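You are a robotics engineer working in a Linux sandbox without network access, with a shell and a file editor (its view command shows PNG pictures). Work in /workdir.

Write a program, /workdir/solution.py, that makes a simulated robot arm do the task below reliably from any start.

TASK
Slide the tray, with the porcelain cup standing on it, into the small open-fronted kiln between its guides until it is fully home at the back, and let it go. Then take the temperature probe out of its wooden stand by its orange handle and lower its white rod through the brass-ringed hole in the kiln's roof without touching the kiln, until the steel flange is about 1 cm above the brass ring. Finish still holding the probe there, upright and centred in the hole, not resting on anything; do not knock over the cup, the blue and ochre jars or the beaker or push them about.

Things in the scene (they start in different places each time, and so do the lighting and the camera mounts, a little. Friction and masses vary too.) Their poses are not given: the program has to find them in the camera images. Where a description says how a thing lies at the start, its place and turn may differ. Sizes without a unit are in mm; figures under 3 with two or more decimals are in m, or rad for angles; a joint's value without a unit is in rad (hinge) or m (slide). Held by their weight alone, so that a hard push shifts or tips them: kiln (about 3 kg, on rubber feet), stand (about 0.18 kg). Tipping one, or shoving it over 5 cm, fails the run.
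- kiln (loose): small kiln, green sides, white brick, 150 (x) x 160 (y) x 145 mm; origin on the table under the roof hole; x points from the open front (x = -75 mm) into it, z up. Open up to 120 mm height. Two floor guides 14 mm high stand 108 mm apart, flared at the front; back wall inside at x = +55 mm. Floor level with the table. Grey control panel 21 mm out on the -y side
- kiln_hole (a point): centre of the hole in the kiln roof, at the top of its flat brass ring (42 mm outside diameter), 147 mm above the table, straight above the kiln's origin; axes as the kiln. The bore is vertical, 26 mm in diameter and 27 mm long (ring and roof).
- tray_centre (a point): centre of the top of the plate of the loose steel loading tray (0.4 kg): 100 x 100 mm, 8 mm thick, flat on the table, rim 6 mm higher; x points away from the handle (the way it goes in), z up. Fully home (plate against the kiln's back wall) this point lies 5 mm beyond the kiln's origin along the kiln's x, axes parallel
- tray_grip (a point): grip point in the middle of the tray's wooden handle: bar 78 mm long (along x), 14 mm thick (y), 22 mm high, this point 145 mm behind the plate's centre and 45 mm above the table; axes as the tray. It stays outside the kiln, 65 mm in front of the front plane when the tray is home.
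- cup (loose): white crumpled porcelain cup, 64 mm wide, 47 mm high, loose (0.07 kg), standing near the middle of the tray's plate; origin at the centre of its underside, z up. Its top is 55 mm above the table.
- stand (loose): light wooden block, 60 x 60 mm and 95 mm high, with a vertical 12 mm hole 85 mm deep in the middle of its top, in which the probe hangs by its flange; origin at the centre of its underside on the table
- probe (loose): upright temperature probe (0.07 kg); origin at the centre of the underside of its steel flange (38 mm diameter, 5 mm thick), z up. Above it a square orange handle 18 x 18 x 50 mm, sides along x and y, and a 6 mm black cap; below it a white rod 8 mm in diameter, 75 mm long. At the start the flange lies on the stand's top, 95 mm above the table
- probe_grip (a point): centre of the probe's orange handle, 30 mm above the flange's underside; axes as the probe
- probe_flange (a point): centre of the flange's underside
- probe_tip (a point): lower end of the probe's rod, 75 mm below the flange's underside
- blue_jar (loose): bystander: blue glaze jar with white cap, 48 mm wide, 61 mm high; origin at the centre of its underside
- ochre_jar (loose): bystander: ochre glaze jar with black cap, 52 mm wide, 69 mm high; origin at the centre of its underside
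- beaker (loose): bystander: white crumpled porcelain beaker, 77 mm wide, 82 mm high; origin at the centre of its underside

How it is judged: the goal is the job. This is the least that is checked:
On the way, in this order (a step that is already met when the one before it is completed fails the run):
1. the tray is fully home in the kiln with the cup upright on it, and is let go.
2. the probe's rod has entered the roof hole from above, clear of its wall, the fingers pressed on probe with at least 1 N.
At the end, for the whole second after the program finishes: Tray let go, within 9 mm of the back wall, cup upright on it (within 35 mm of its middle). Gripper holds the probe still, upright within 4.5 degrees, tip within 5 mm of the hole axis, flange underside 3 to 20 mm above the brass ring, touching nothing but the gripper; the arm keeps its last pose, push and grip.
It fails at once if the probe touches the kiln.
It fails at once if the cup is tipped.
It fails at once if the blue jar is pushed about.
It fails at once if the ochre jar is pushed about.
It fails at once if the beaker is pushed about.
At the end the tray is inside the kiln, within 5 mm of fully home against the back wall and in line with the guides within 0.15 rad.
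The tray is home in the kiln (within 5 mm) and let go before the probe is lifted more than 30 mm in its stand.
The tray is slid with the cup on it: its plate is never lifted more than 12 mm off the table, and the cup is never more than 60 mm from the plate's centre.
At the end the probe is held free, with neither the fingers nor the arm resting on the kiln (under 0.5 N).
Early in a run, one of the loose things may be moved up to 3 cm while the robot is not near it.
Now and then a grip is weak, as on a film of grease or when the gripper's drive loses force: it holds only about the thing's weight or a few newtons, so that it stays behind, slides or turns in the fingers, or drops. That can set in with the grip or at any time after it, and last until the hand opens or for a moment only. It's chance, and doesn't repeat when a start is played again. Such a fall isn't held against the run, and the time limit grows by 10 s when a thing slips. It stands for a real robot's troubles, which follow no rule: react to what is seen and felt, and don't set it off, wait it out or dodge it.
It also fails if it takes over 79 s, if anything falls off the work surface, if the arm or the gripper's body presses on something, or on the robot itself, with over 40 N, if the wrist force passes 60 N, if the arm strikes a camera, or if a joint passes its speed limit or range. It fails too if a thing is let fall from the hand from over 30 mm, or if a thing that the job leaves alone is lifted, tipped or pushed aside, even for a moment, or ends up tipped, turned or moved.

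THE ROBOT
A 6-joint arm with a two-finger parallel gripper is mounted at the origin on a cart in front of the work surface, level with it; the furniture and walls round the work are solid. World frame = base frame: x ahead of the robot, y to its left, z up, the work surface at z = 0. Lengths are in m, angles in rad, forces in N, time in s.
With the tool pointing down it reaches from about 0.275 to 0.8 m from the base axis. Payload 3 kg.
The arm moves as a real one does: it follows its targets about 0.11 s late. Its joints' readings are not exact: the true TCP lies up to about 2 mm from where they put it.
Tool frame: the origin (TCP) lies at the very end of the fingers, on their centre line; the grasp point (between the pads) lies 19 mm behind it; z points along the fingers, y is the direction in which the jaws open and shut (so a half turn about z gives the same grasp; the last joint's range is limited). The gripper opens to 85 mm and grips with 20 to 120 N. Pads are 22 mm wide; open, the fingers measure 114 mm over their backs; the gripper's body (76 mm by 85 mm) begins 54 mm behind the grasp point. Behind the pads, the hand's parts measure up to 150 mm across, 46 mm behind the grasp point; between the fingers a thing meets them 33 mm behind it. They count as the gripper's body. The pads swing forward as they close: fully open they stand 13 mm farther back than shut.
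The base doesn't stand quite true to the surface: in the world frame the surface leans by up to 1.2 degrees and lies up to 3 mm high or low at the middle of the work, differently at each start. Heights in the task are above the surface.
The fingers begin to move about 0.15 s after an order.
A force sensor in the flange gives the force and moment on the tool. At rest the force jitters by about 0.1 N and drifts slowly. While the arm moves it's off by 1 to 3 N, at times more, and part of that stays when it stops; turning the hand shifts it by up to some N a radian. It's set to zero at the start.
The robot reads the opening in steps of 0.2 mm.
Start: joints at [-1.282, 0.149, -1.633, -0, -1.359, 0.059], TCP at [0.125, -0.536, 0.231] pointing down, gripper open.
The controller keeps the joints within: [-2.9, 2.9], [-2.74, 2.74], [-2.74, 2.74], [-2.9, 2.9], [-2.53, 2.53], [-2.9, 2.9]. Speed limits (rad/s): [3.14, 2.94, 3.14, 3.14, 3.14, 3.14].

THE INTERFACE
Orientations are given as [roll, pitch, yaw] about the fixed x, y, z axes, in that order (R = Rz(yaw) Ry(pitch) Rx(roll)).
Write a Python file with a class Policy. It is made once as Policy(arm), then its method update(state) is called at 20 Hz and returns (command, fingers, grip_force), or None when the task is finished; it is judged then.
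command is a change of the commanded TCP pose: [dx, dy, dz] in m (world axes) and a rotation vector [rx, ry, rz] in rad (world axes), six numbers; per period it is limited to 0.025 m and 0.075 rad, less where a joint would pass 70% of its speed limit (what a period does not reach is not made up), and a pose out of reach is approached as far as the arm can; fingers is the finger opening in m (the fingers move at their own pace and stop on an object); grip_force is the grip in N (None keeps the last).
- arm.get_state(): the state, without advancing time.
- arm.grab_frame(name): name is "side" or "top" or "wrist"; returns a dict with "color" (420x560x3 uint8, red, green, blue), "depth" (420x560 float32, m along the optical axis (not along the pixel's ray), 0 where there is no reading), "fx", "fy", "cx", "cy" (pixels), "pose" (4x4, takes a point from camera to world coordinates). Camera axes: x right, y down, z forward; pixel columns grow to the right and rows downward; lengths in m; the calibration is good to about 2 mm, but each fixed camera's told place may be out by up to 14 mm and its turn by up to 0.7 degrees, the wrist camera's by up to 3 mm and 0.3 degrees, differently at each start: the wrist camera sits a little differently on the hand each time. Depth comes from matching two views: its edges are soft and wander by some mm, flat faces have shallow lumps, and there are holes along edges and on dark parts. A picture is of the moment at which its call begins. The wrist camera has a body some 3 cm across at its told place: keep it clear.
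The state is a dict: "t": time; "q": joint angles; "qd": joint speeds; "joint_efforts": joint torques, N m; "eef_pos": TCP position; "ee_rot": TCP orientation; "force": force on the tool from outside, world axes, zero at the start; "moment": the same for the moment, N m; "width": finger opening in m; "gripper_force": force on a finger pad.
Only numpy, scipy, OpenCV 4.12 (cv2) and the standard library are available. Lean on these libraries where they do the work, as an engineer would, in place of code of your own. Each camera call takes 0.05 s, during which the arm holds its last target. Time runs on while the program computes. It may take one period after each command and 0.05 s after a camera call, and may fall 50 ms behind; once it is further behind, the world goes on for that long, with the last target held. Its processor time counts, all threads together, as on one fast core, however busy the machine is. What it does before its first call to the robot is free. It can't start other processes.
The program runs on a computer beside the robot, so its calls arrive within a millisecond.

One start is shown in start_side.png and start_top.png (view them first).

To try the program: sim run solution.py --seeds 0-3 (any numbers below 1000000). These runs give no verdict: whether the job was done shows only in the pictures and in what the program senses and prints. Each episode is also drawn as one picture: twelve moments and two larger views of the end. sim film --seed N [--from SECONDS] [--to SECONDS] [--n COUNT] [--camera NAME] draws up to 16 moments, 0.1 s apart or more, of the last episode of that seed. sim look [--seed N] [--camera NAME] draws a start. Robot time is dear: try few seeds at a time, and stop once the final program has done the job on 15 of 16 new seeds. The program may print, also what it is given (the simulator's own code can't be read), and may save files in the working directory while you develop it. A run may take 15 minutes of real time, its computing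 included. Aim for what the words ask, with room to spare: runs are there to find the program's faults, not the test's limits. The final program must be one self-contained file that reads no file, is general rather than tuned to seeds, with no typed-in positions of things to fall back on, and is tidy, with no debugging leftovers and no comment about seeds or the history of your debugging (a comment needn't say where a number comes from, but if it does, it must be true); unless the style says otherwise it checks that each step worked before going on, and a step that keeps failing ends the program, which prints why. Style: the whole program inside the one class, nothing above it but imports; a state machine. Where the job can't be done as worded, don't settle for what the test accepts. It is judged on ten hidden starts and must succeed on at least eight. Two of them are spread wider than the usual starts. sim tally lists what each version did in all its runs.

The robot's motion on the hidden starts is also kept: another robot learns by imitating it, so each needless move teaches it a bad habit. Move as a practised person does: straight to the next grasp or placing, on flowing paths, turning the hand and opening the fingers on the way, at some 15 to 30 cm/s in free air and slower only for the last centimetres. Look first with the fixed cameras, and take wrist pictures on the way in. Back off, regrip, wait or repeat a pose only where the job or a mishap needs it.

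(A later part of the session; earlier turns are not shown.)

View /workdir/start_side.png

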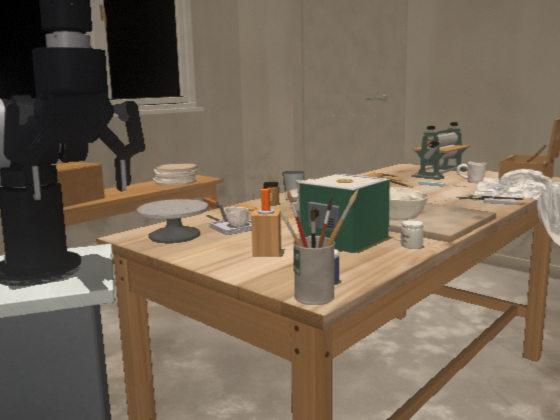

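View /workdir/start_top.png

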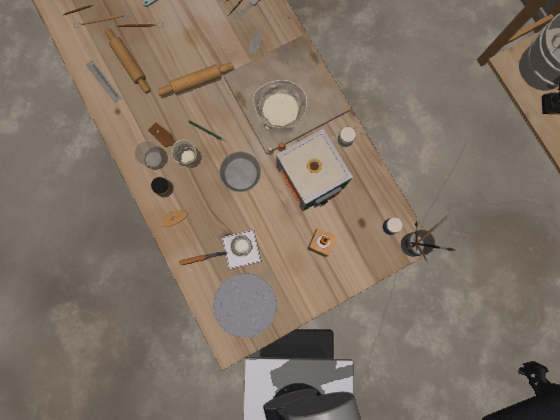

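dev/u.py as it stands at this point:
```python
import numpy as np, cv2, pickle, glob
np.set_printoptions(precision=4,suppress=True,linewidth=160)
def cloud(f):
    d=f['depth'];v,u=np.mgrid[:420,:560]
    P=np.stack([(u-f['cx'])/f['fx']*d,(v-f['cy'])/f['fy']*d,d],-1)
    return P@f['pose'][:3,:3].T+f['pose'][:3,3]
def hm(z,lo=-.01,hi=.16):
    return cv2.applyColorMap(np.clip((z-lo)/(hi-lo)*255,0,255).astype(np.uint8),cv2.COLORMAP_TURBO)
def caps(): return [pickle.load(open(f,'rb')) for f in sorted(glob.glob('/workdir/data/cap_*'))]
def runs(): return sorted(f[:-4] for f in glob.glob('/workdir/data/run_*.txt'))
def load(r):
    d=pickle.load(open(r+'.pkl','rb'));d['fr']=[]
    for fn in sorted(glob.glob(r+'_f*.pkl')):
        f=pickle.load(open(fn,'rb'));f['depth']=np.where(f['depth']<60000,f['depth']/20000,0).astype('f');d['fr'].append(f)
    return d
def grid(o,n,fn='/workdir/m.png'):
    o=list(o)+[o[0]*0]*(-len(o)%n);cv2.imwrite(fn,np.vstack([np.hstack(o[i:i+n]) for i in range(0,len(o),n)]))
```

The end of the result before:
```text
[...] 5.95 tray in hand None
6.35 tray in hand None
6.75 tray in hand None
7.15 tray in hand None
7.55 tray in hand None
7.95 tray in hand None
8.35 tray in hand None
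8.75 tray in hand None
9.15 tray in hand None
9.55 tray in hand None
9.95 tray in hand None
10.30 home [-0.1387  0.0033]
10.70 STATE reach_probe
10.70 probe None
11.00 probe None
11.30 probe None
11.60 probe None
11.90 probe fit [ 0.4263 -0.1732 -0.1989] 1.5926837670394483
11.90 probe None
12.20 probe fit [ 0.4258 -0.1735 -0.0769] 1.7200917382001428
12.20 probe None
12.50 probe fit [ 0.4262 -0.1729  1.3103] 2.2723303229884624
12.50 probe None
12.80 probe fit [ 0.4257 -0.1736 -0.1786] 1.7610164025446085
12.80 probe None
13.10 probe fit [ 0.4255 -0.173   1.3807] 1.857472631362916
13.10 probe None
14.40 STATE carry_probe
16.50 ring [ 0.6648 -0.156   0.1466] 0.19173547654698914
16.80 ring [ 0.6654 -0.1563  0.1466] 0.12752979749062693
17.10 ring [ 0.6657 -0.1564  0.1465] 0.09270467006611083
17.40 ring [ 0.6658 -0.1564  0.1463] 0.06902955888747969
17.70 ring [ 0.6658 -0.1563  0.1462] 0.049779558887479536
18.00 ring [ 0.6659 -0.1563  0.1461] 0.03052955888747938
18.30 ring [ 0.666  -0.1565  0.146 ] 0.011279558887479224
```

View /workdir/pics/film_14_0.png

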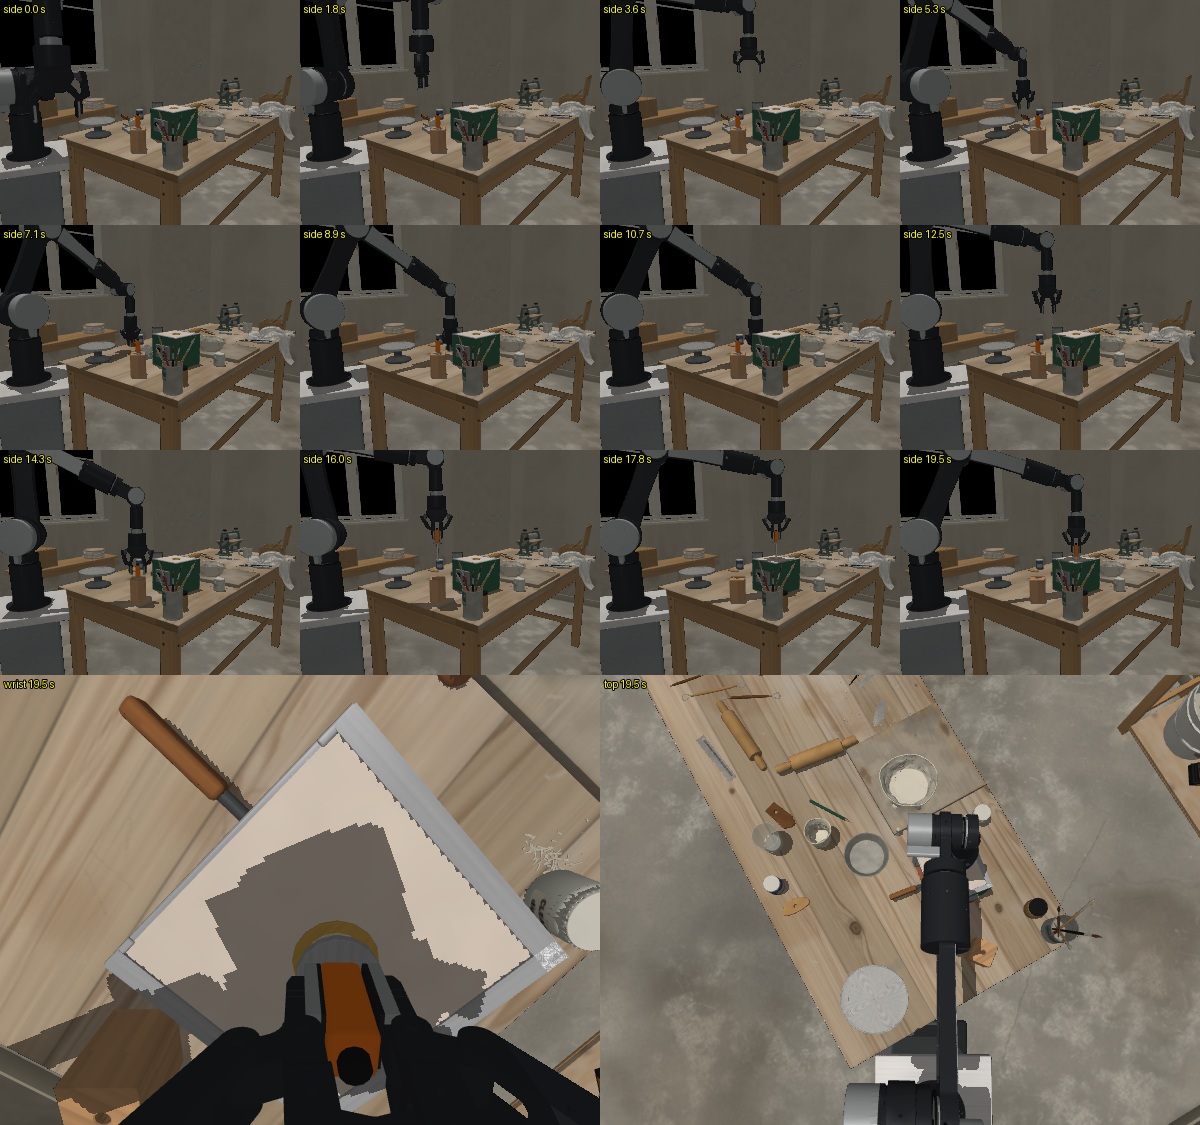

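```bash
cd /workdir/dev; cat > show.py <<'E'
from u import *
import sys
d=load(runs()[-1] if len(sys.argv)<4 else [r for r in runs() if sys.argv[3] in r][0])
ts=eval(sys.argv[1]);W=[f for f in d['fr'] if f['n']=='wrist'];o=[]
for t in ts:
    f=min(W,key=lambda f:abs(f['st']['t']-t));im=f['color'][...,::-1].copy();cv2.putText(im,'%.2f %s'%(f['st']['t'],f['name']),(5,20),0,.6,(0,255,255),2);o.append(im)
grid(o,int(sys.argv[2]))
E
cat > tr.py <<'E'
from u import *
import sys
r=runs()[-1] if len(sys.argv)<5 else [r for r in runs() if sys.argv[4] in r][0]
d=pickle.load(open(r+'.pkl','rb'));a,b,k=float(sys.argv[1]),float(sys.argv[2]),int(sys.argv[3]);y=d['kiln'][2]
R=np.array([[np.cos(y),np.sin(y),0],[-np.sin(y),np.cos(y),0],[0,0,1]])
for st,n,p,s,op in [l for l in d['log'] if a<=l[0]['t']<=b][::k]:
    print('%.2f'%st['t'],n[:9],(R@(st['eef_pos']-np.r_[d['kiln'][:2],0])*1e3).round(1),'e',(R@(s-st['eef_pos'])*1e3).round(1),'F',(R@st['force']).round(1),'M',(R@st['moment']).round(2),'w %.1f g %.0f'%(st['width']*1e3,st['gripper_force']),'y %.2f'%st['ee_rot'][2])
E
python3 show.py "[4.75,5.95,8.3,9.95,11,11.6,12.2,13.1,14.4,15.3,15.9,16.8,17.1,17.7,18.3,19]" 4; python3 tr.py 5.2 10.8 1;python3 tr.py 13.4 19 2
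```

View /workdir/m.png

```text
5.20 reach_tra [-345.6  138.2   43.9] e [ -0.3  -0.1 -11.1] F [-7.3  1.7  0.4] M [0.03 0.04 0.07] w 45.9 g 0 y 1.63
5.25 reach_tra [-345.6  138.4   40.6] e [-0.3 -0.2 -9.3] F [-7.8  1.3 -0.2] M [0.02 0.04 0.08] w 45.9 g 0 y 1.63
5.30 reach_tra [-345.6  138.4   37.3] e [-0.4 -0.3 -6.6] F [-7.1  0.7  0.6] M [0.01 0.04 0.08] w 45.9 g 0 y 1.63
5.35 reach_tra [-345.6  138.2   34.4] e [-0.3 -0.1 -4.3] F [-6.4  0.6  0.1] M [0.02 0.03 0.07] w 45.9 g 0 y 1.63
5.40 grip_tray [-345.7  138.    32.4] e [-0.3  0.2 -2.2] F [-6.6  0.9  0.6] M [0.03 0.04 0.07] w 45.9 g 0 y 1.63
5.45 grip_tray [-345.7  137.8   31.2] e [-0.2  0.3 -1.1] F [-6.8  0.4  0.3] M [0.01 0.05 0.07] w 45.9 g 0 y 1.63
5.50 grip_tray [-345.7  137.9   30.8] e [-0.2  0.3 -0.6] F [-6.8  0.7  0.3] M [0.02 0.04 0.08] w 45.9 g 0 y 1.63
5.60 grip_tray [-345.7  138.    30.7] e [-0.3  0.1 -0.6] F [-7.3  0.8  0.5] M [0.03 0.04 0.1 ] w 45.9 g 0 y 1.63
5.65 grip_tray [-345.7  138.1   30.7] e [-0.3  0.1 -0.6] F [-7.3  0.7  0.1] M [0.02 0.04 0.08] w 40.2 g 0 y 1.63
5.70 grip_tray [-345.7  138.1   30.7] e [-0.3  0.1 -0.6] F [-7.1  0.8  0.3] M [0.02 0.03 0.08] w 32.7 g 0 y 1.63
5.75 grip_tray [-345.7  138.1   30.7] e [-0.3  0.1 -0.6] F [-7.2  0.9  0.4] M [0.02 0.03 0.09] w 25.3 g 0 y 1.63
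5.80 grip_tray [-345.7  138.1   30.7] e [-0.3  0.1 -0.6] F [-7.2  0.8  0.5] M [0.03 0.05 0.09] w 17.7 g 0 y 1.63
5.85 grip_tray [-345.7  138.1   30.7] e [-0.3  0.  -0.6] F [-7.9  0.1  3.7] M [-0.15  0.03  0.04] w 12.3 g 88 y 1.63
5.90 grip_tray [-345.7  138.1   30.7] e [-0.3  0.  -0.6] F [-8.1  0.5  3.8] M [-0.06  0.05  0.02] w 12.3 g 88 y 1.63
5.95 slide_tra [-345.7  138.1   30.7] e [-0.6 -1.1 -0.6] F [-8.2  0.4  3.5] M [-0.07  0.04  0.01] w 12.3 g 88 y 1.63
6.05 slide_tra [-345.7  138.1   30.7] e [-1.1 -3.5 -0.5] F [-8.2  0.5  3.7] M [-0.07  0.05  0.03] w 12.3 g 88 y 1.63
6.10 slide_tra [-345.8  137.8   30.4] e [-1.7 -6.7 -0.2] F [-9.6  2.9  6.7] M [0.25 0.08 0.08] w 12.3 g 88 y 1.63
6.15 slide_tra [-346.1  136.7   29.2] e [ -2.2 -10.2   1.1] F [-10.2   4.6  13.7] M [ 0.14 -0.38  0.15] w 12.3 g 89 y 1.64
6.20 slide_tra [-346.6  134.6   28.1] e [ -2.3 -14.1   2.4] F [-10.7   5.7  19.2] M [ 0.09 -0.89  0.23] w 12.3 g 90 y 1.65
6.25 slide_tra [-347.4  131.6   27.9] e [ -1.7 -17.6   2.7] F [-9.1  7.  20.7] M [ 0.17 -1.19  0.32] w 12.3 g 90 y 1.67
6.30 slide_tra [-348.5  127.6   28. ] e [ -0.  -20.1   2.7] F [-8.   7.2 19.3] M [ 0.26 -1.25  0.4 ] w 12.3 g 90 y 1.70
6.35 slide_tra [-349.8  122.5   28.3] e [  3.4 -24.9   2.6] F [-7.4  5.9 18.3] M [ 0.34 -1.31  0.46] w 12.3 g 90 y 1.73
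6.45 slide_tra [-352.4  112.5   28.8] e [  8.2 -21.4   2.2] F [-8.   6.5 16.8] M [ 0.46 -1.1   0.4 ] w 12.3 g 90 y 1.78
6.50 slide_tra [-352.6  107.6   29. ] e [ 11.1 -22.9   2.1] F [-10.    5.7  17.5] M [ 0.46 -0.7   0.3 ] w 12.3 g 90 y 1.81
6.55 slide_tra [-351.6  101.5   28.9] e [ 13.5 -23.1   2.2] F [-11.7   6.4  18.5] M [ 0.48 -0.72  0.3 ] w 12.3 g 90 y 1.84
6.60 slide_tra [-349.7   94.9   29. ] e [ 15.5 -22.7   2.3] F [-10.9   5.2  17.9] M [ 0.47 -0.72  0.3 ] w 12.3 g 90 y 1.87
6.65 slide_tra [-347.2   88.3   29.1] e [ 17.3 -22.2   2.2] F [-11.3   4.5  18.2] M [ 0.48 -0.65  0.28] w 12.3 g 90 y 1.90
6.70 slide_tra [-343.9   82.    29.3] e [ 18.7 -21.7   2.1] F [-11.    2.   18.1] M [ 0.48 -0.62  0.29] w 12.3 g 90 y 1.93
6.75 slide_tra [-340.2   75.8   29.4] e [ 22.4 -24.    2. ] F [-11.2   3.7  17.5] M [ 0.47 -0.58  0.26] w 12.3 g 90 y 1.95
6.85 slide_tra [-332.8   65.6   29.6] e [ 20.2 -19.3   1.9] F [-12.4   3.4  16.6] M [ 0.45 -0.47  0.2 ] w 12.3 g 90 y 1.98
6.90 slide_tra [-329.    61.1   29.6] e [ 21.5 -20.3   1.9] F [-11.7   3.6  16.5] M [ 0.5  -0.48  0.21] w 12.3 g 90 y 2.00
6.95 slide_tra [-324.3   55.9   29.6] e [ 21.9 -20.5   2. ] F [-12.9   2.6  18.4] M [ 0.52 -0.5   0.25] w 12.3 g 90 y 2.02
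7.00 slide_tra [-319.2   50.3   29.6] e [ 22.  -20.3   2. ] F [-11.2   3.1  18.1] M [ 0.52 -0.55  0.23] w 12.3 g 90 y 2.04
7.05 slide_tra [-314.    44.8   29.7] e [ 22.1 -20.    2. ] F [-10.7   3.4  17.3] M [ 0.52 -0.56  0.23] w 12.3 g 90 y 2.06
7.10 slide_tra [-308.8   39.4   29.8] e [ 22.4 -19.5   1.9] F [-12.2   2.1  18.3] M [ 0.52 -0.52  0.25] w 12.3 g 90 y 2.08
7.15 slide_tra [-303.6   34.1   29.8] e [ 25.6 -20.6   1.9] F [-12.5   3.2  17.7] M [ 0.52 -0.51  0.23] w 12.3 g 90 y 2.10
7.25 slide_tra [-294.5   25.5   30. ] e [ 21.3 -15.    1.8] F [-12.8   1.2  17.4] M [ 0.45 -0.41  0.19] w 12.3 g 90 y 2.13
7.30 slide_tra [-290.2   21.9   30. ] e [ 21.3 -13.7   1.7] F [-12.    1.2  17. ] M [ 0.51 -0.41  0.21] w 12.3 g 90 y 2.15
7.35 slide_tra [-285.2   18.3   30. ] e [ 19.9 -11.6   1.7] F [-11.5   0.2  17.9] M [ 0.46 -0.45  0.2 ] w 12.3 g 90 y 2.17
7.40 slide_tra [-280.2   15.1   30.1] e [18.7 -9.8  1.7] F [-11.7   1.2  17.9] M [ 0.41 -0.46  0.17] w 12.3 g 90 y 2.18
7.45 slide_tra [-275.8   12.6   30.1] e [18.  -8.4  1.7] F [-12.3   1.2  18.6] M [ 0.43 -0.45  0.18] w 12.3 g 90 y 2.19
7.50 slide_tra [-271.9   10.4   30.1] e [18.  -7.1  1.6] F [-12.1   1.3  19.1] M [ 0.49 -0.44  0.2 ] w 12.3 g 90 y 2.20
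7.55 slide_tra [-268.5    8.3   30.1] e [20.4 -6.2  1.6] F [-11.7   0.9  18.3] M [ 0.49 -0.44  0.21] w 12.3 g 90 y 2.21
7.65 slide_tra [-262.8    5.1   30.2] e [18.7 -3.5  1.4] F [-11.6   0.4  17.6] M [ 0.38 -0.32  0.17] w 12.3 g 90 y 2.22
7.70 slide_tra [-259.8    4.5   30.6] e [19.6 -3.3  1. ] F [-12.   -0.3  16.2] M [ 0.13 -0.16  0.05] w 12.3 g 90 y 2.22
7.75 slide_tra [-256.     4.1   30.7] e [19.8 -3.2  0.8] F [-10.8  -1.   15.8] M [ 0.03 -0.16  0.04] w 12.3 g 89 y 2.22
7.80 slide_tra [-251.9    3.9   30.7] e [19.7 -3.2  0.8] F [-11.7  -1.1  15.4] M [-0.03 -0.16  0.05] w 12.3 g 89 y 2.23
7.85 slide_tra [-247.7    3.8   30.6] e [19.5 -3.2  0.9] F [-12.3  -0.7  14.9] M [-0.09 -0.17  0.02] w 12.3 g 89 y 2.23
7.90 slide_tra [-243.6    3.8   30.5] e [19.3 -3.3  1. ] F [-11.7  -1.1  14.9] M [-0.18 -0.19  0.01] w 12.3 g 89 y 2.23
7.95 slide_tra [-239.5    3.8   30.4] e [21.3 -3.3  1. ] F [-10.5   0.   15.8] M [-0.14 -0.21  0.03] w 12.3 g 89 y 2.23
8.05 slide_tra [-232.8    3.5   30.3] e [18.6 -3.1  1.1] F [-13.5  -1.7  15.7] M [-0.24 -0.06 -0.13] w 12.3 g 90 y 2.23
8.10 slide_tra [-229.8    3.3   30.2] e [19.6 -2.8  1.1] F [-12.4  -2.3  16.4] M [-0.29 -0.14 -0.19] w 12.3 g 90 y 2.23
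8.15 slide_tra [-226.1    3.2   30.2] e [19.9 -2.8  1.1] F [-12.6  -1.7  16.1] M [-0.34 -0.13 -0.21] w 12.3 g 90 y 2.23
8.20 slide_tra [-222.     3.3   30.2] e [19.8 -2.9  1.1] F [-12.9  -1.8  15.1] M [-0.41 -0.13 -0.24] w 12.3 g 90 y 2.23
8.25 slide_tra [-218.     3.4   30.1] e [19.8 -3.   1.1] F [-13.2  -2.9  15.6] M [-0.42 -0.14 -0.24] w 12.3 g 90 y 2.23
8.30 slide_tra [-214.     3.4   30.1] e [19.7 -3.   1.1] F [-12.2  -2.6  16.3] M [-0.44 -0.15 -0.26] w 12.3 g 90 y 2.23
8.35 slide_tra [-210.     3.5   30. ] e [21.8 -3.1  1.1] F [-12.6  -3.4  15.8] M [-0.46 -0.15 -0.26] w 12.3 g 90 y 2.23
8.45 slide_tra [-203.1    3.7   29.9] e [18.9 -3.2  1.2] F [-12.6  -2.   15.6] M [-0.49 -0.15 -0.28] w 12.3 g 90 y 2.23
8.50 slide_tra [-200.1    3.6   29.8] e [19.9 -3.2  1.2] F [-12.7  -2.5  16.7] M [-0.47 -0.11 -0.29] w 12.3 g 90 y 2.23
8.55 slide_tra [-196.4    3.6   29.9] e [20.1 -3.2  1.1] F [-13.   -3.   16.7] M [-0.52 -0.12 -0.32] w 12.3 g 90 y 2.23
8.60 slide_tra [-192.4    3.7   29.8] e [20.1 -3.3  1.1] F [-13.6  -2.9  15.8] M [-0.59 -0.1  -0.34] w 12.3 g 90 y 2.23
8.65 slide_tra [-188.3    3.8   29.8] e [20.1 -3.3  1.1] F [-12.4  -3.7  16. ] M [-0.63 -0.11 -0.35] w 12.3 g 90 y 2.23
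8.70 slide_tra [-184.3    3.8   29.7] e [20.1 -3.4  1.1] F [-12.6  -3.9  16.2] M [-0.65 -0.11 -0.36] w 12.3 g 90 y 2.23
8.75 slide_tra [-180.4    3.8   29.6] e [22.1 -3.4  1.1] F [-13.   -3.3  16.7] M [-0.68 -0.1  -0.37] w 12.3 g 90 y 2.23
8.85 slide_tra [-173.3    3.8   29.5] e [19.  -3.4  1.2] F [-12.7  -3.6  17. ] M [-0.65 -0.1  -0.36] w 12.3 g 90 y 2.23
8.90 slide_tra [-170.1    3.7   29.5] e [19.3 -3.3  1.2] F [-13.1  -4.6  16.5] M [-0.68 -0.06 -0.36] w 12.3 g 90 y 2.23
8.95 slide_tra [-166.4    3.7   29.5] e [18.1 -3.3  1.2] F [-13.4  -4.4  15.6] M [-0.72 -0.07 -0.38] w 12.3 g 90 y 2.23
9.00 slide_tra [-162.6    3.8   29.5] e [15.5 -3.3  1.2] F [-12.4  -4.7  16.2] M [-0.8  -0.09 -0.4 ] w 12.3 g 90 y 2.23
9.05 slide_tra [-159.2    3.8   29.4] e [12.9 -3.4  1.3] F [-12.1  -3.8  16.8] M [-0.81 -0.13 -0.41] w 12.3 g 90 y 2.23
9.10 slide_tra [-156.7    3.9   29.3] e [11.1 -3.4  1.4] F [-12.1  -5.1  17.2] M [-0.82 -0.16 -0.38] w 12.3 g 90 y 2.23
9.15 slide_tra [-155.     3.9   29.2] e [10.5 -3.4  1.5] F [-12.1  -4.5  18.4] M [-0.82 -0.15 -0.36] w 12.3 g 90 y 2.23
9.25 slide_tra [-153.3    3.8   29.2] e [ 9.6 -3.4  1.5] F [-13.2  -3.9  17.9] M [-0.81 -0.12 -0.36] w 12.3 g 90 y 2.23
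9.30 slide_tra [-152.8    3.8   29.2] e [ 9.8 -3.3  1.4] F [-13.9  -4.1  17.6] M [-0.81 -0.09 -0.37] w 12.3 g 90 y 2.23
9.35 slide_tra [-152.1    3.8   29.2] e [ 9.9 -3.3  1.4] F [-13.7  -4.8  17.6] M [-0.84 -0.08 -0.39] w 12.3 g 90 y 2.23
9.40 slide_tra [-151.4    3.8   29.2] e [ 9.9 -3.3  1.4] F [-13.7  -5.   16.9] M [-0.86 -0.09 -0.4 ] w 12.3 g 90 y 2.23
9.45 slide_tra [-150.7    3.8   29.2] e [ 9.9 -3.3  1.4] F [-13.   -5.2  17.5] M [-0.87 -0.08 -0.4 ] w 12.3 g 90 y 2.23
9.50 slide_tra [-149.9    3.8   29.2] e [ 9.9 -3.3  1.4] F [-12.8  -4.9  17.5] M [-0.89 -0.08 -0.41] w 12.3 g 90 y 2.23
9.55 slide_tra [-149.2    3.8   29.2] e [10.3 -3.4  1.4] F [-13.5  -4.6  17.7] M [-0.88 -0.08 -0.42] w 12.3 g 90 y 2.23
9.65 slide_tra [-147.9    3.8   29.2] e [ 9.8 -3.4  1.4] F [-13.2  -5.   18.2] M [-0.91 -0.07 -0.41] w 12.3 g 90 y 2.23
9.70 slide_tra [-147.3    3.8   29.2] e [10.  -3.3  1.4] F [-13.5  -4.7  18.3] M [-0.9  -0.07 -0.41] w 12.3 g 90 y 2.23
9.75 slide_tra [-146.6    3.8   29.2] e [10.  -3.4  1.4] F [-13.8  -5.3  18.6] M [-0.93 -0.05 -0.4 ] w 12.3 g 90 y 2.23
9.80 slide_tra [-145.9    3.8   29.2] e [10.  -3.4  1.4] F [-13.8  -6.5  18.3] M [-0.95 -0.06 -0.4 ] w 12.3 g 90 y 2.23
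9.85 slide_tra [-145.1    3.8   29.2] e [10.  -3.4  1.4] F [-13.7  -6.2  17.8] M [-0.96 -0.07 -0.41] w 12.3 g 90 y 2.23
9.90 slide_tra [-144.4    3.8   29.1] e [10.  -3.4  1.4] F [-14.   -6.2  17.4] M [-0.97 -0.08 -0.41] w 12.3 g 90 y 2.23
9.95 slide_tra [-143.6    3.8   29.1] e [10.4 -3.4  1.4] F [-13.5  -6.3  17.2] M [-0.99 -0.08 -0.41] w 12.3 g 90 y 2.23
10.05 slide_tra [-142.3    3.8   29.1] e [ 9.9 -3.4  1.4] F [-13.3  -5.5  18.1] M [-1.   -0.07 -0.43] w 12.3 g 90 y 2.23
10.10 slide_tra [-141.8    3.8   29.1] e [10.  -3.4  1.4] F [-13.4  -5.7  17.7] M [-0.99 -0.06 -0.42] w 12.3 g 90 y 2.23
10.15 slide_tra [-141.1    3.8   29.1] e [10.1 -3.4  1.4] F [-13.1  -5.5  18.4] M [-1.01 -0.05 -0.43] w 12.3 g 90 y 2.23
10.20 slide_tra [-140.3    3.8   29.1] e [10.1 -3.4  1.4] F [-12.8  -5.2  18. ] M [-1.02 -0.06 -0.45] w 12.3 g 90 y 2.23
10.25 slide_tra [-139.5    3.8   29.1] e [ 9.7 -3.3  1.4] F [-13.2  -5.6  17.3] M [-0.97 -0.05 -0.41] w 12.3 g 90 y 2.23
10.30 slide_tra [-138.5    3.7   29.1] e [-0.  0. -0.] F [-12.7  -5.3  16.8] M [-0.93 -0.08 -0.4 ] w 12.3 g 90 y 2.23
10.35 slide_tra [-138.1    3.7   29. ] e [-0.4 -0.   0.1] F [-13.6  -7.4  19. ] M [-1.26  0.02 -0.42] w 12.3 g 90 y 2.23
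10.40 slide_tra [-138.1    3.7   29. ] e [-0.4 -0.1  0.1] F [-9.3 -8.1 16.3] M [-1.38 -0.74 -0.32] w 12.3 g 90 y 2.23
10.45 slide_tra [-138.3    4.1   29.1] e [-0.2 -0.4  0. ] F [-4.8 -5.6 13.7] M [-1.01 -1.56 -0.4 ] w 12.3 g 89 y 2.23
10.50 slide_tra [-139.     4.3   28.8] e [ 0.5 -0.6  0.3] F [-7.1  0.2  1.1] M [0.04 0.05 0.03] w 18.2 g 0 y 2.23
10.55 slide_tra [-139.7    4.2   28.4] e [ 1.2 -0.5  0.7] F [-7.2 -0.5  0.2] M [0.01 0.03 0.05] w 25.7 g 0 y 2.23
10.60 slide_tra [-140.     4.1   28.2] e [ 1.5 -0.4  0.9] F [-6.8 -0.2 -0.1] M [0.01 0.02 0.03] w 33.1 g 0 y 2.23
10.65 slide_tra [-140.1    4.    28.1] e [ 1.6 -0.3  1. ] F [-6.8 -0.5  0.1] M [0.01 0.02 0.04] w 40.5 g 0 y 2.23
10.70 reach_pro [-139.8    3.8   28.2] e [ 1.3 -0.1  2.4] F [-6.8 -0.6 -0.1] M [0.   0.02 0.05] w 45.8 g 0 y 2.23
10.80 reach_pro [-139.3    3.5   28.3] e [0.8 0.3 5.3] F [-6.5 -0.7  0.2] M [-0.    0.02  0.04] w 45.9 g 0 y 2.23
13.40 reach_pro [-151.  -191.3  134. ] e [ -0.6  -1.3 -13.2] F [-6.3  0.9  0.4] M [0.02 0.05 0.07] w 45.9 g 0 y 1.57
13.50 reach_pro [-151.1 -192.1  126. ] e [ -0.5  -0.6 -12.2] F [-7.5  1.4  0.9] M [0.04 0.04 0.09] w 45.9 g 0 y 1.57
13.60 reach_pro [-151.1 -192.5  118.5] e [-0.5 -0.2 -7.4] F [-6.7  1.3  0.2] M [0.01 0.03 0.08] w 45.9 g 0 y 1.57
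13.70 reach_pro [-151.5 -193.   113. ] e [-0.2  0.2 -2.7] F [-7.3  1.5 -0.9] M [0.02 0.04 0.08] w 45.9 g 0 y 1.57
13.80 reach_pro [-151.5 -193.1  111.1] e [-0.1  0.3 -0.8] F [-6.8  2.1 -0.7] M [0.01 0.03 0.07] w 45.9 g 0 y 1.57
13.90 reach_pro [-151.3 -192.9  110.9] e [-0.3  0.2 -0.7] F [-7.5  2.  -0.6] M [0.02 0.04 0.08] w 45.9 g 0 y 1.57
14.00 reach_pro [-151.3 -192.9  110.9] e [-0.4  0.1 -0.6] F [-7.3  2.  -0.6] M [0.   0.01 0.08] w 40.2 g 0 y 1.57
14.10 reach_pro [-151.3 -192.9  110.9] e [-0.4  0.1 -0.6] F [-7.8  1.8 -0.5] M [0.02 0.02 0.08] w 25.3 g 0 y 1.57
14.20 reach_pro [-151.2 -192.9  110.9] e [-0.4  0.1 -0.7] F [-7.5  2.1 -0.6] M [0.01 0.04 0.08] w 10.2 g 0 y 1.57
14.30 reach_pro [-151.2 -192.9  110.9] e [-0.4  0.1 -0.7] F [-7.4  2.  -0.5] M [0.02 0.04 0.09] w 0.0 g 0 y 1.57
14.40 carry_pro [-151.2 -192.9  110.9] e [-0.4  0.1  0.9] F [-7.5  1.9 -0.5] M [0.01 0.02 0.08] w 0.0 g 0 y 1.57
14.55 carry_pro [-151.2 -192.9  110.9] e [-0.3  0.3  8.3] F [-7.5  1.8 -0.5] M [0.02 0.03 0.09] w 0.0 g 0 y 1.57
14.65 carry_pro [-152.3 -193.6  111.2] e [ 0.8  1.2 20. ] F [-6.5  1.8 -0.3] M [ 0.05 -0.02  0.07] w 0.0 g 0 y 1.57
14.80 carry_pro [-154.2 -195.1  124.1] e [ 2.9  3.  22.2] F [-7.   1.6 -0.4] M [0.02 0.03 0.08] w 0.0 g 0 y 1.57
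14.90 carry_pro [-152.1 -193.6  137.4] e [ 0.9  1.7 20.8] F [-7.3  1.5 -0.4] M [0.02 0.02 0.09] w 0.0 g 0 y 1.57
15.00 carry_pro [-151.1 -192.9  151.6] e [ 0.1  1.3 21.7] F [-6.   1.2  0.1] M [0.02 0.01 0.08] w 0.0 g 0 y 1.57
15.15 carry_pro [-150.3 -192.3  167.4] e [-0.6  0.9 17.8] F [-6.9  0.6 -1.1] M [0.02 0.02 0.09] w 0.0 g 0 y 1.57
15.25 carry_pro [-150.6 -192.6  179. ] e [-0.2  1.5 19.8] F [-7.1  1.6 -1.2] M [-0.    0.02  0.07] w 0.0 g 0 y 1.57
15.40 carry_pro [-149.8 -192.   197.4] e [-0.8  1.3 27.2] F [-7.2  1.8 -0.7] M [0.01 0.02 0.09] w 0.0 g 0 y 1.57
15.50 carry_pro [-150.1 -192.3  212.9] e [-0.2  2.  33.8] F [-6.3  2.  -1.8] M [-0.    0.03  0.06] w 0.0 g 0 y 1.57
15.60 carry_pro [-149.6 -191.9  235.4] e [-0.5  2.  31.6] F [-6.9  0.7 -0.1] M [0.01 0.03 0.09] w 0.0 g 0 y 1.57
15.75 carry_pro [-148.5 -191.2  260. ] e [ 1.2  4.9 18.9] F [-8.   1.7 -0.9] M [0.02 0.05 0.09] w 0.0 g 0 y 1.57
15.85 carry_pro [-147.6 -190.5  273.6] e [ 9.6 16.2 14.6] F [-7.8  0.4 -0.3] M [-0.05  0.06  0.08] w 0.0 g 0 y 1.57
16.00 carry_pro [-137.7 -179.   293. ] e [18.5 28.8  2.5] F [-6.7  0.1  0.7] M [-0.03  0.07  0.09] w 0.0 g 0 y 1.57
16.10 carry_pro [-126.3 -164.6  299.7] e [24.3 36.3 -1.5] F [-7.7 -0.4 -0.1] M [-0.03  0.08  0.09] w 0.0 g 0 y 1.56
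16.20 carry_pro [-109.2 -143.6  304.6] e [28.8 42.7 -5.4] F [-7.8  0.7  0.7] M [0.02 0.05 0.08] w 0.0 g 0 y 1.56
16.35 carry_pro [ -87.7 -116.4  305.7] e [24.6 37.6 -6.8] F [-7.8 -0.6 -0.8] M [-0.05  0.07  0.09] w 0.0 g 0 y 1.57
16.45 carry_pro [-70.5 -94.8 307.3] e [24.7 38.1 -9.5] F [-7.2  2.  -0.3] M [0.01 0.03 0.08] w 0.0 g 0 y 1.57
16.60 carry_pro [-46.2 -64.5 305.6] e [ 21.   33.6 -10.9] F [-7.7  1.1 -0.3] M [0.02 0.04 0.1 ] w 0.0 g 0 y 1.57
16.70 carry_pro [-32.  -46.5 304.6] e [ 19.8  31.8 -14. ] F [-7.7  0.8  0.1] M [0.01 0.05 0.1 ] w 0.0 g 0 y 1.57
16.80 carry_pro [-16.3 -27.3 301.7] e [ 15.5  26.8 -18.8] F [-7.5  1.3  0.9] M [0.05 0.02 0.09] w 0.0 g 0 y 1.57
16.95 carry_pro [ -2.4 -10.1 293.4] e [  5.3  13.8 -19.3] F [-7.6  0.5  0.6] M [0.01 0.05 0.09] w 0.0 g 0 y 1.57
17.05 carry_pro [  2.8  -3.3 286.1] e [  0.1   6.9 -25.2] F [-6.8  2.2  1.2] M [0.05 0.01 0.08] w 0.0 g 0 y 1.57
17.20 carry_pro [  6.1   2.1 270.6] e [ -3.1   1.4 -22.9] F [-7.3  1.8 -0.3] M [0.03 0.01 0.1 ] w 0.0 g 0 y 1.57
17.30 carry_pro [  5.1   2.4 258.8] e [ -2.1   1.  -18.1] F [-6.4  1.2 -0.5] M [0.   0.03 0.08] w 0.0 g 0 y 1.57
17.40 carry_pro [  3.7   2.8 247.6] e [ -0.8   0.5 -15.6] F [-6.8  0.9  0. ] M [0.03 0.05 0.08] w 0.0 g 0 y 1.57
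17.55 carry_pro [  3.4   3.  237.4] e [ -0.5   0.2 -12.4] F [-7.7  1.6  0.2] M [0.02 0.04 0.08] w 0.0 g 0 y 1.57
17.65 carry_pro [  3.6   3.2 230.2] e [ -0.7  -0.1 -12.3] F [-6.6  0.6  0. ] M [0.02 0.03 0.09] w 0.0 g 0 y 1.57
17.80 carry_pro [  3.1   2.8 219.7] e [ -0.3   0.1 -10.5] F [-7.6  1.2  1.2] M [0.04 0.05 0.09] w 0.0 g 0 y 1.57
17.90 carry_pro [  3.2   2.9 213.9] e [ -0.5  -0.1 -11.6] F [-6.9  1.6  0.6] M [0.03 0.04 0.09] w 0.0 g 0 y 1.57
18.00 carry_pro [  3.    3.  206.5] e [ -0.3  -0.3 -13.1] F [-6.9  1.5  0.7] M [0.03 0.04 0.08] w 0.0 g 0 y 1.57
18.15 carry_pro [  2.5   2.9 197.5] e [  0.1  -0.3 -11. ] F [-6.6  1.5  0.9] M [0.02 0.03 0.07] w 0.0 g 0 y 1.57
18.25 carry_pro [  2.6   3.  190.9] e [ -0.2  -0.6 -11.4] F [-6.7  2.3  0.7] M [0.02 0.03 0.06] w 0.0 g 0 y 1.57
18.40 carry_pro [  2.2   2.6 180.8] e [ 0.2 -0.4 -9.8] F [-6.7  1.6  0.2] M [0.02 0.03 0.07] w 0.0 g 0 y 1.57
18.50 carry_pro [  2.3   2.7 175.2] e [ 0.1 -0.5 -6.5] F [-7.6  1.2  0.7] M [0.02 0.04 0.09] w 0.0 g 0 y 1.57
18.60 carry_pro [  2.1   2.5 170.3] e [ 0.3 -0.3 -2.1] F [-7.1  1.4 -0.2] M [0.02 0.04 0.07] w 0.0 g 0 y 1.57
18.70 carry_pro [  2.    2.4 168.6] e [ 0.4 -0.3 -0.4] F [-6.7  2.   0.4] M [0.02 0.04 0.07] w 0.0 g 0 y 1.57
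18.80 carry_pro [  2.1   2.6 168.6] e [ 0.2 -0.4 -0.4] F [-6.2  1.7  0. ] M [0.02 0.03 0.08] w 0.0 g 0 y 1.57
18.90 carry_pro [  2.2   2.6 168.6] e [ 0.2 -0.4 -0.4] F [-6.2  1.7  0.4] M [0.03 0.04 0.07] w 0.0 g 0 y 1.57
19.00 carry_pro [  2.2   2.6 168.6] e [ 0.2 -0.4 -0.4] F [-6.2  1.6  0.2] M [0.02 0.03 0.08] w 0.0 g 0 y 1.57
```

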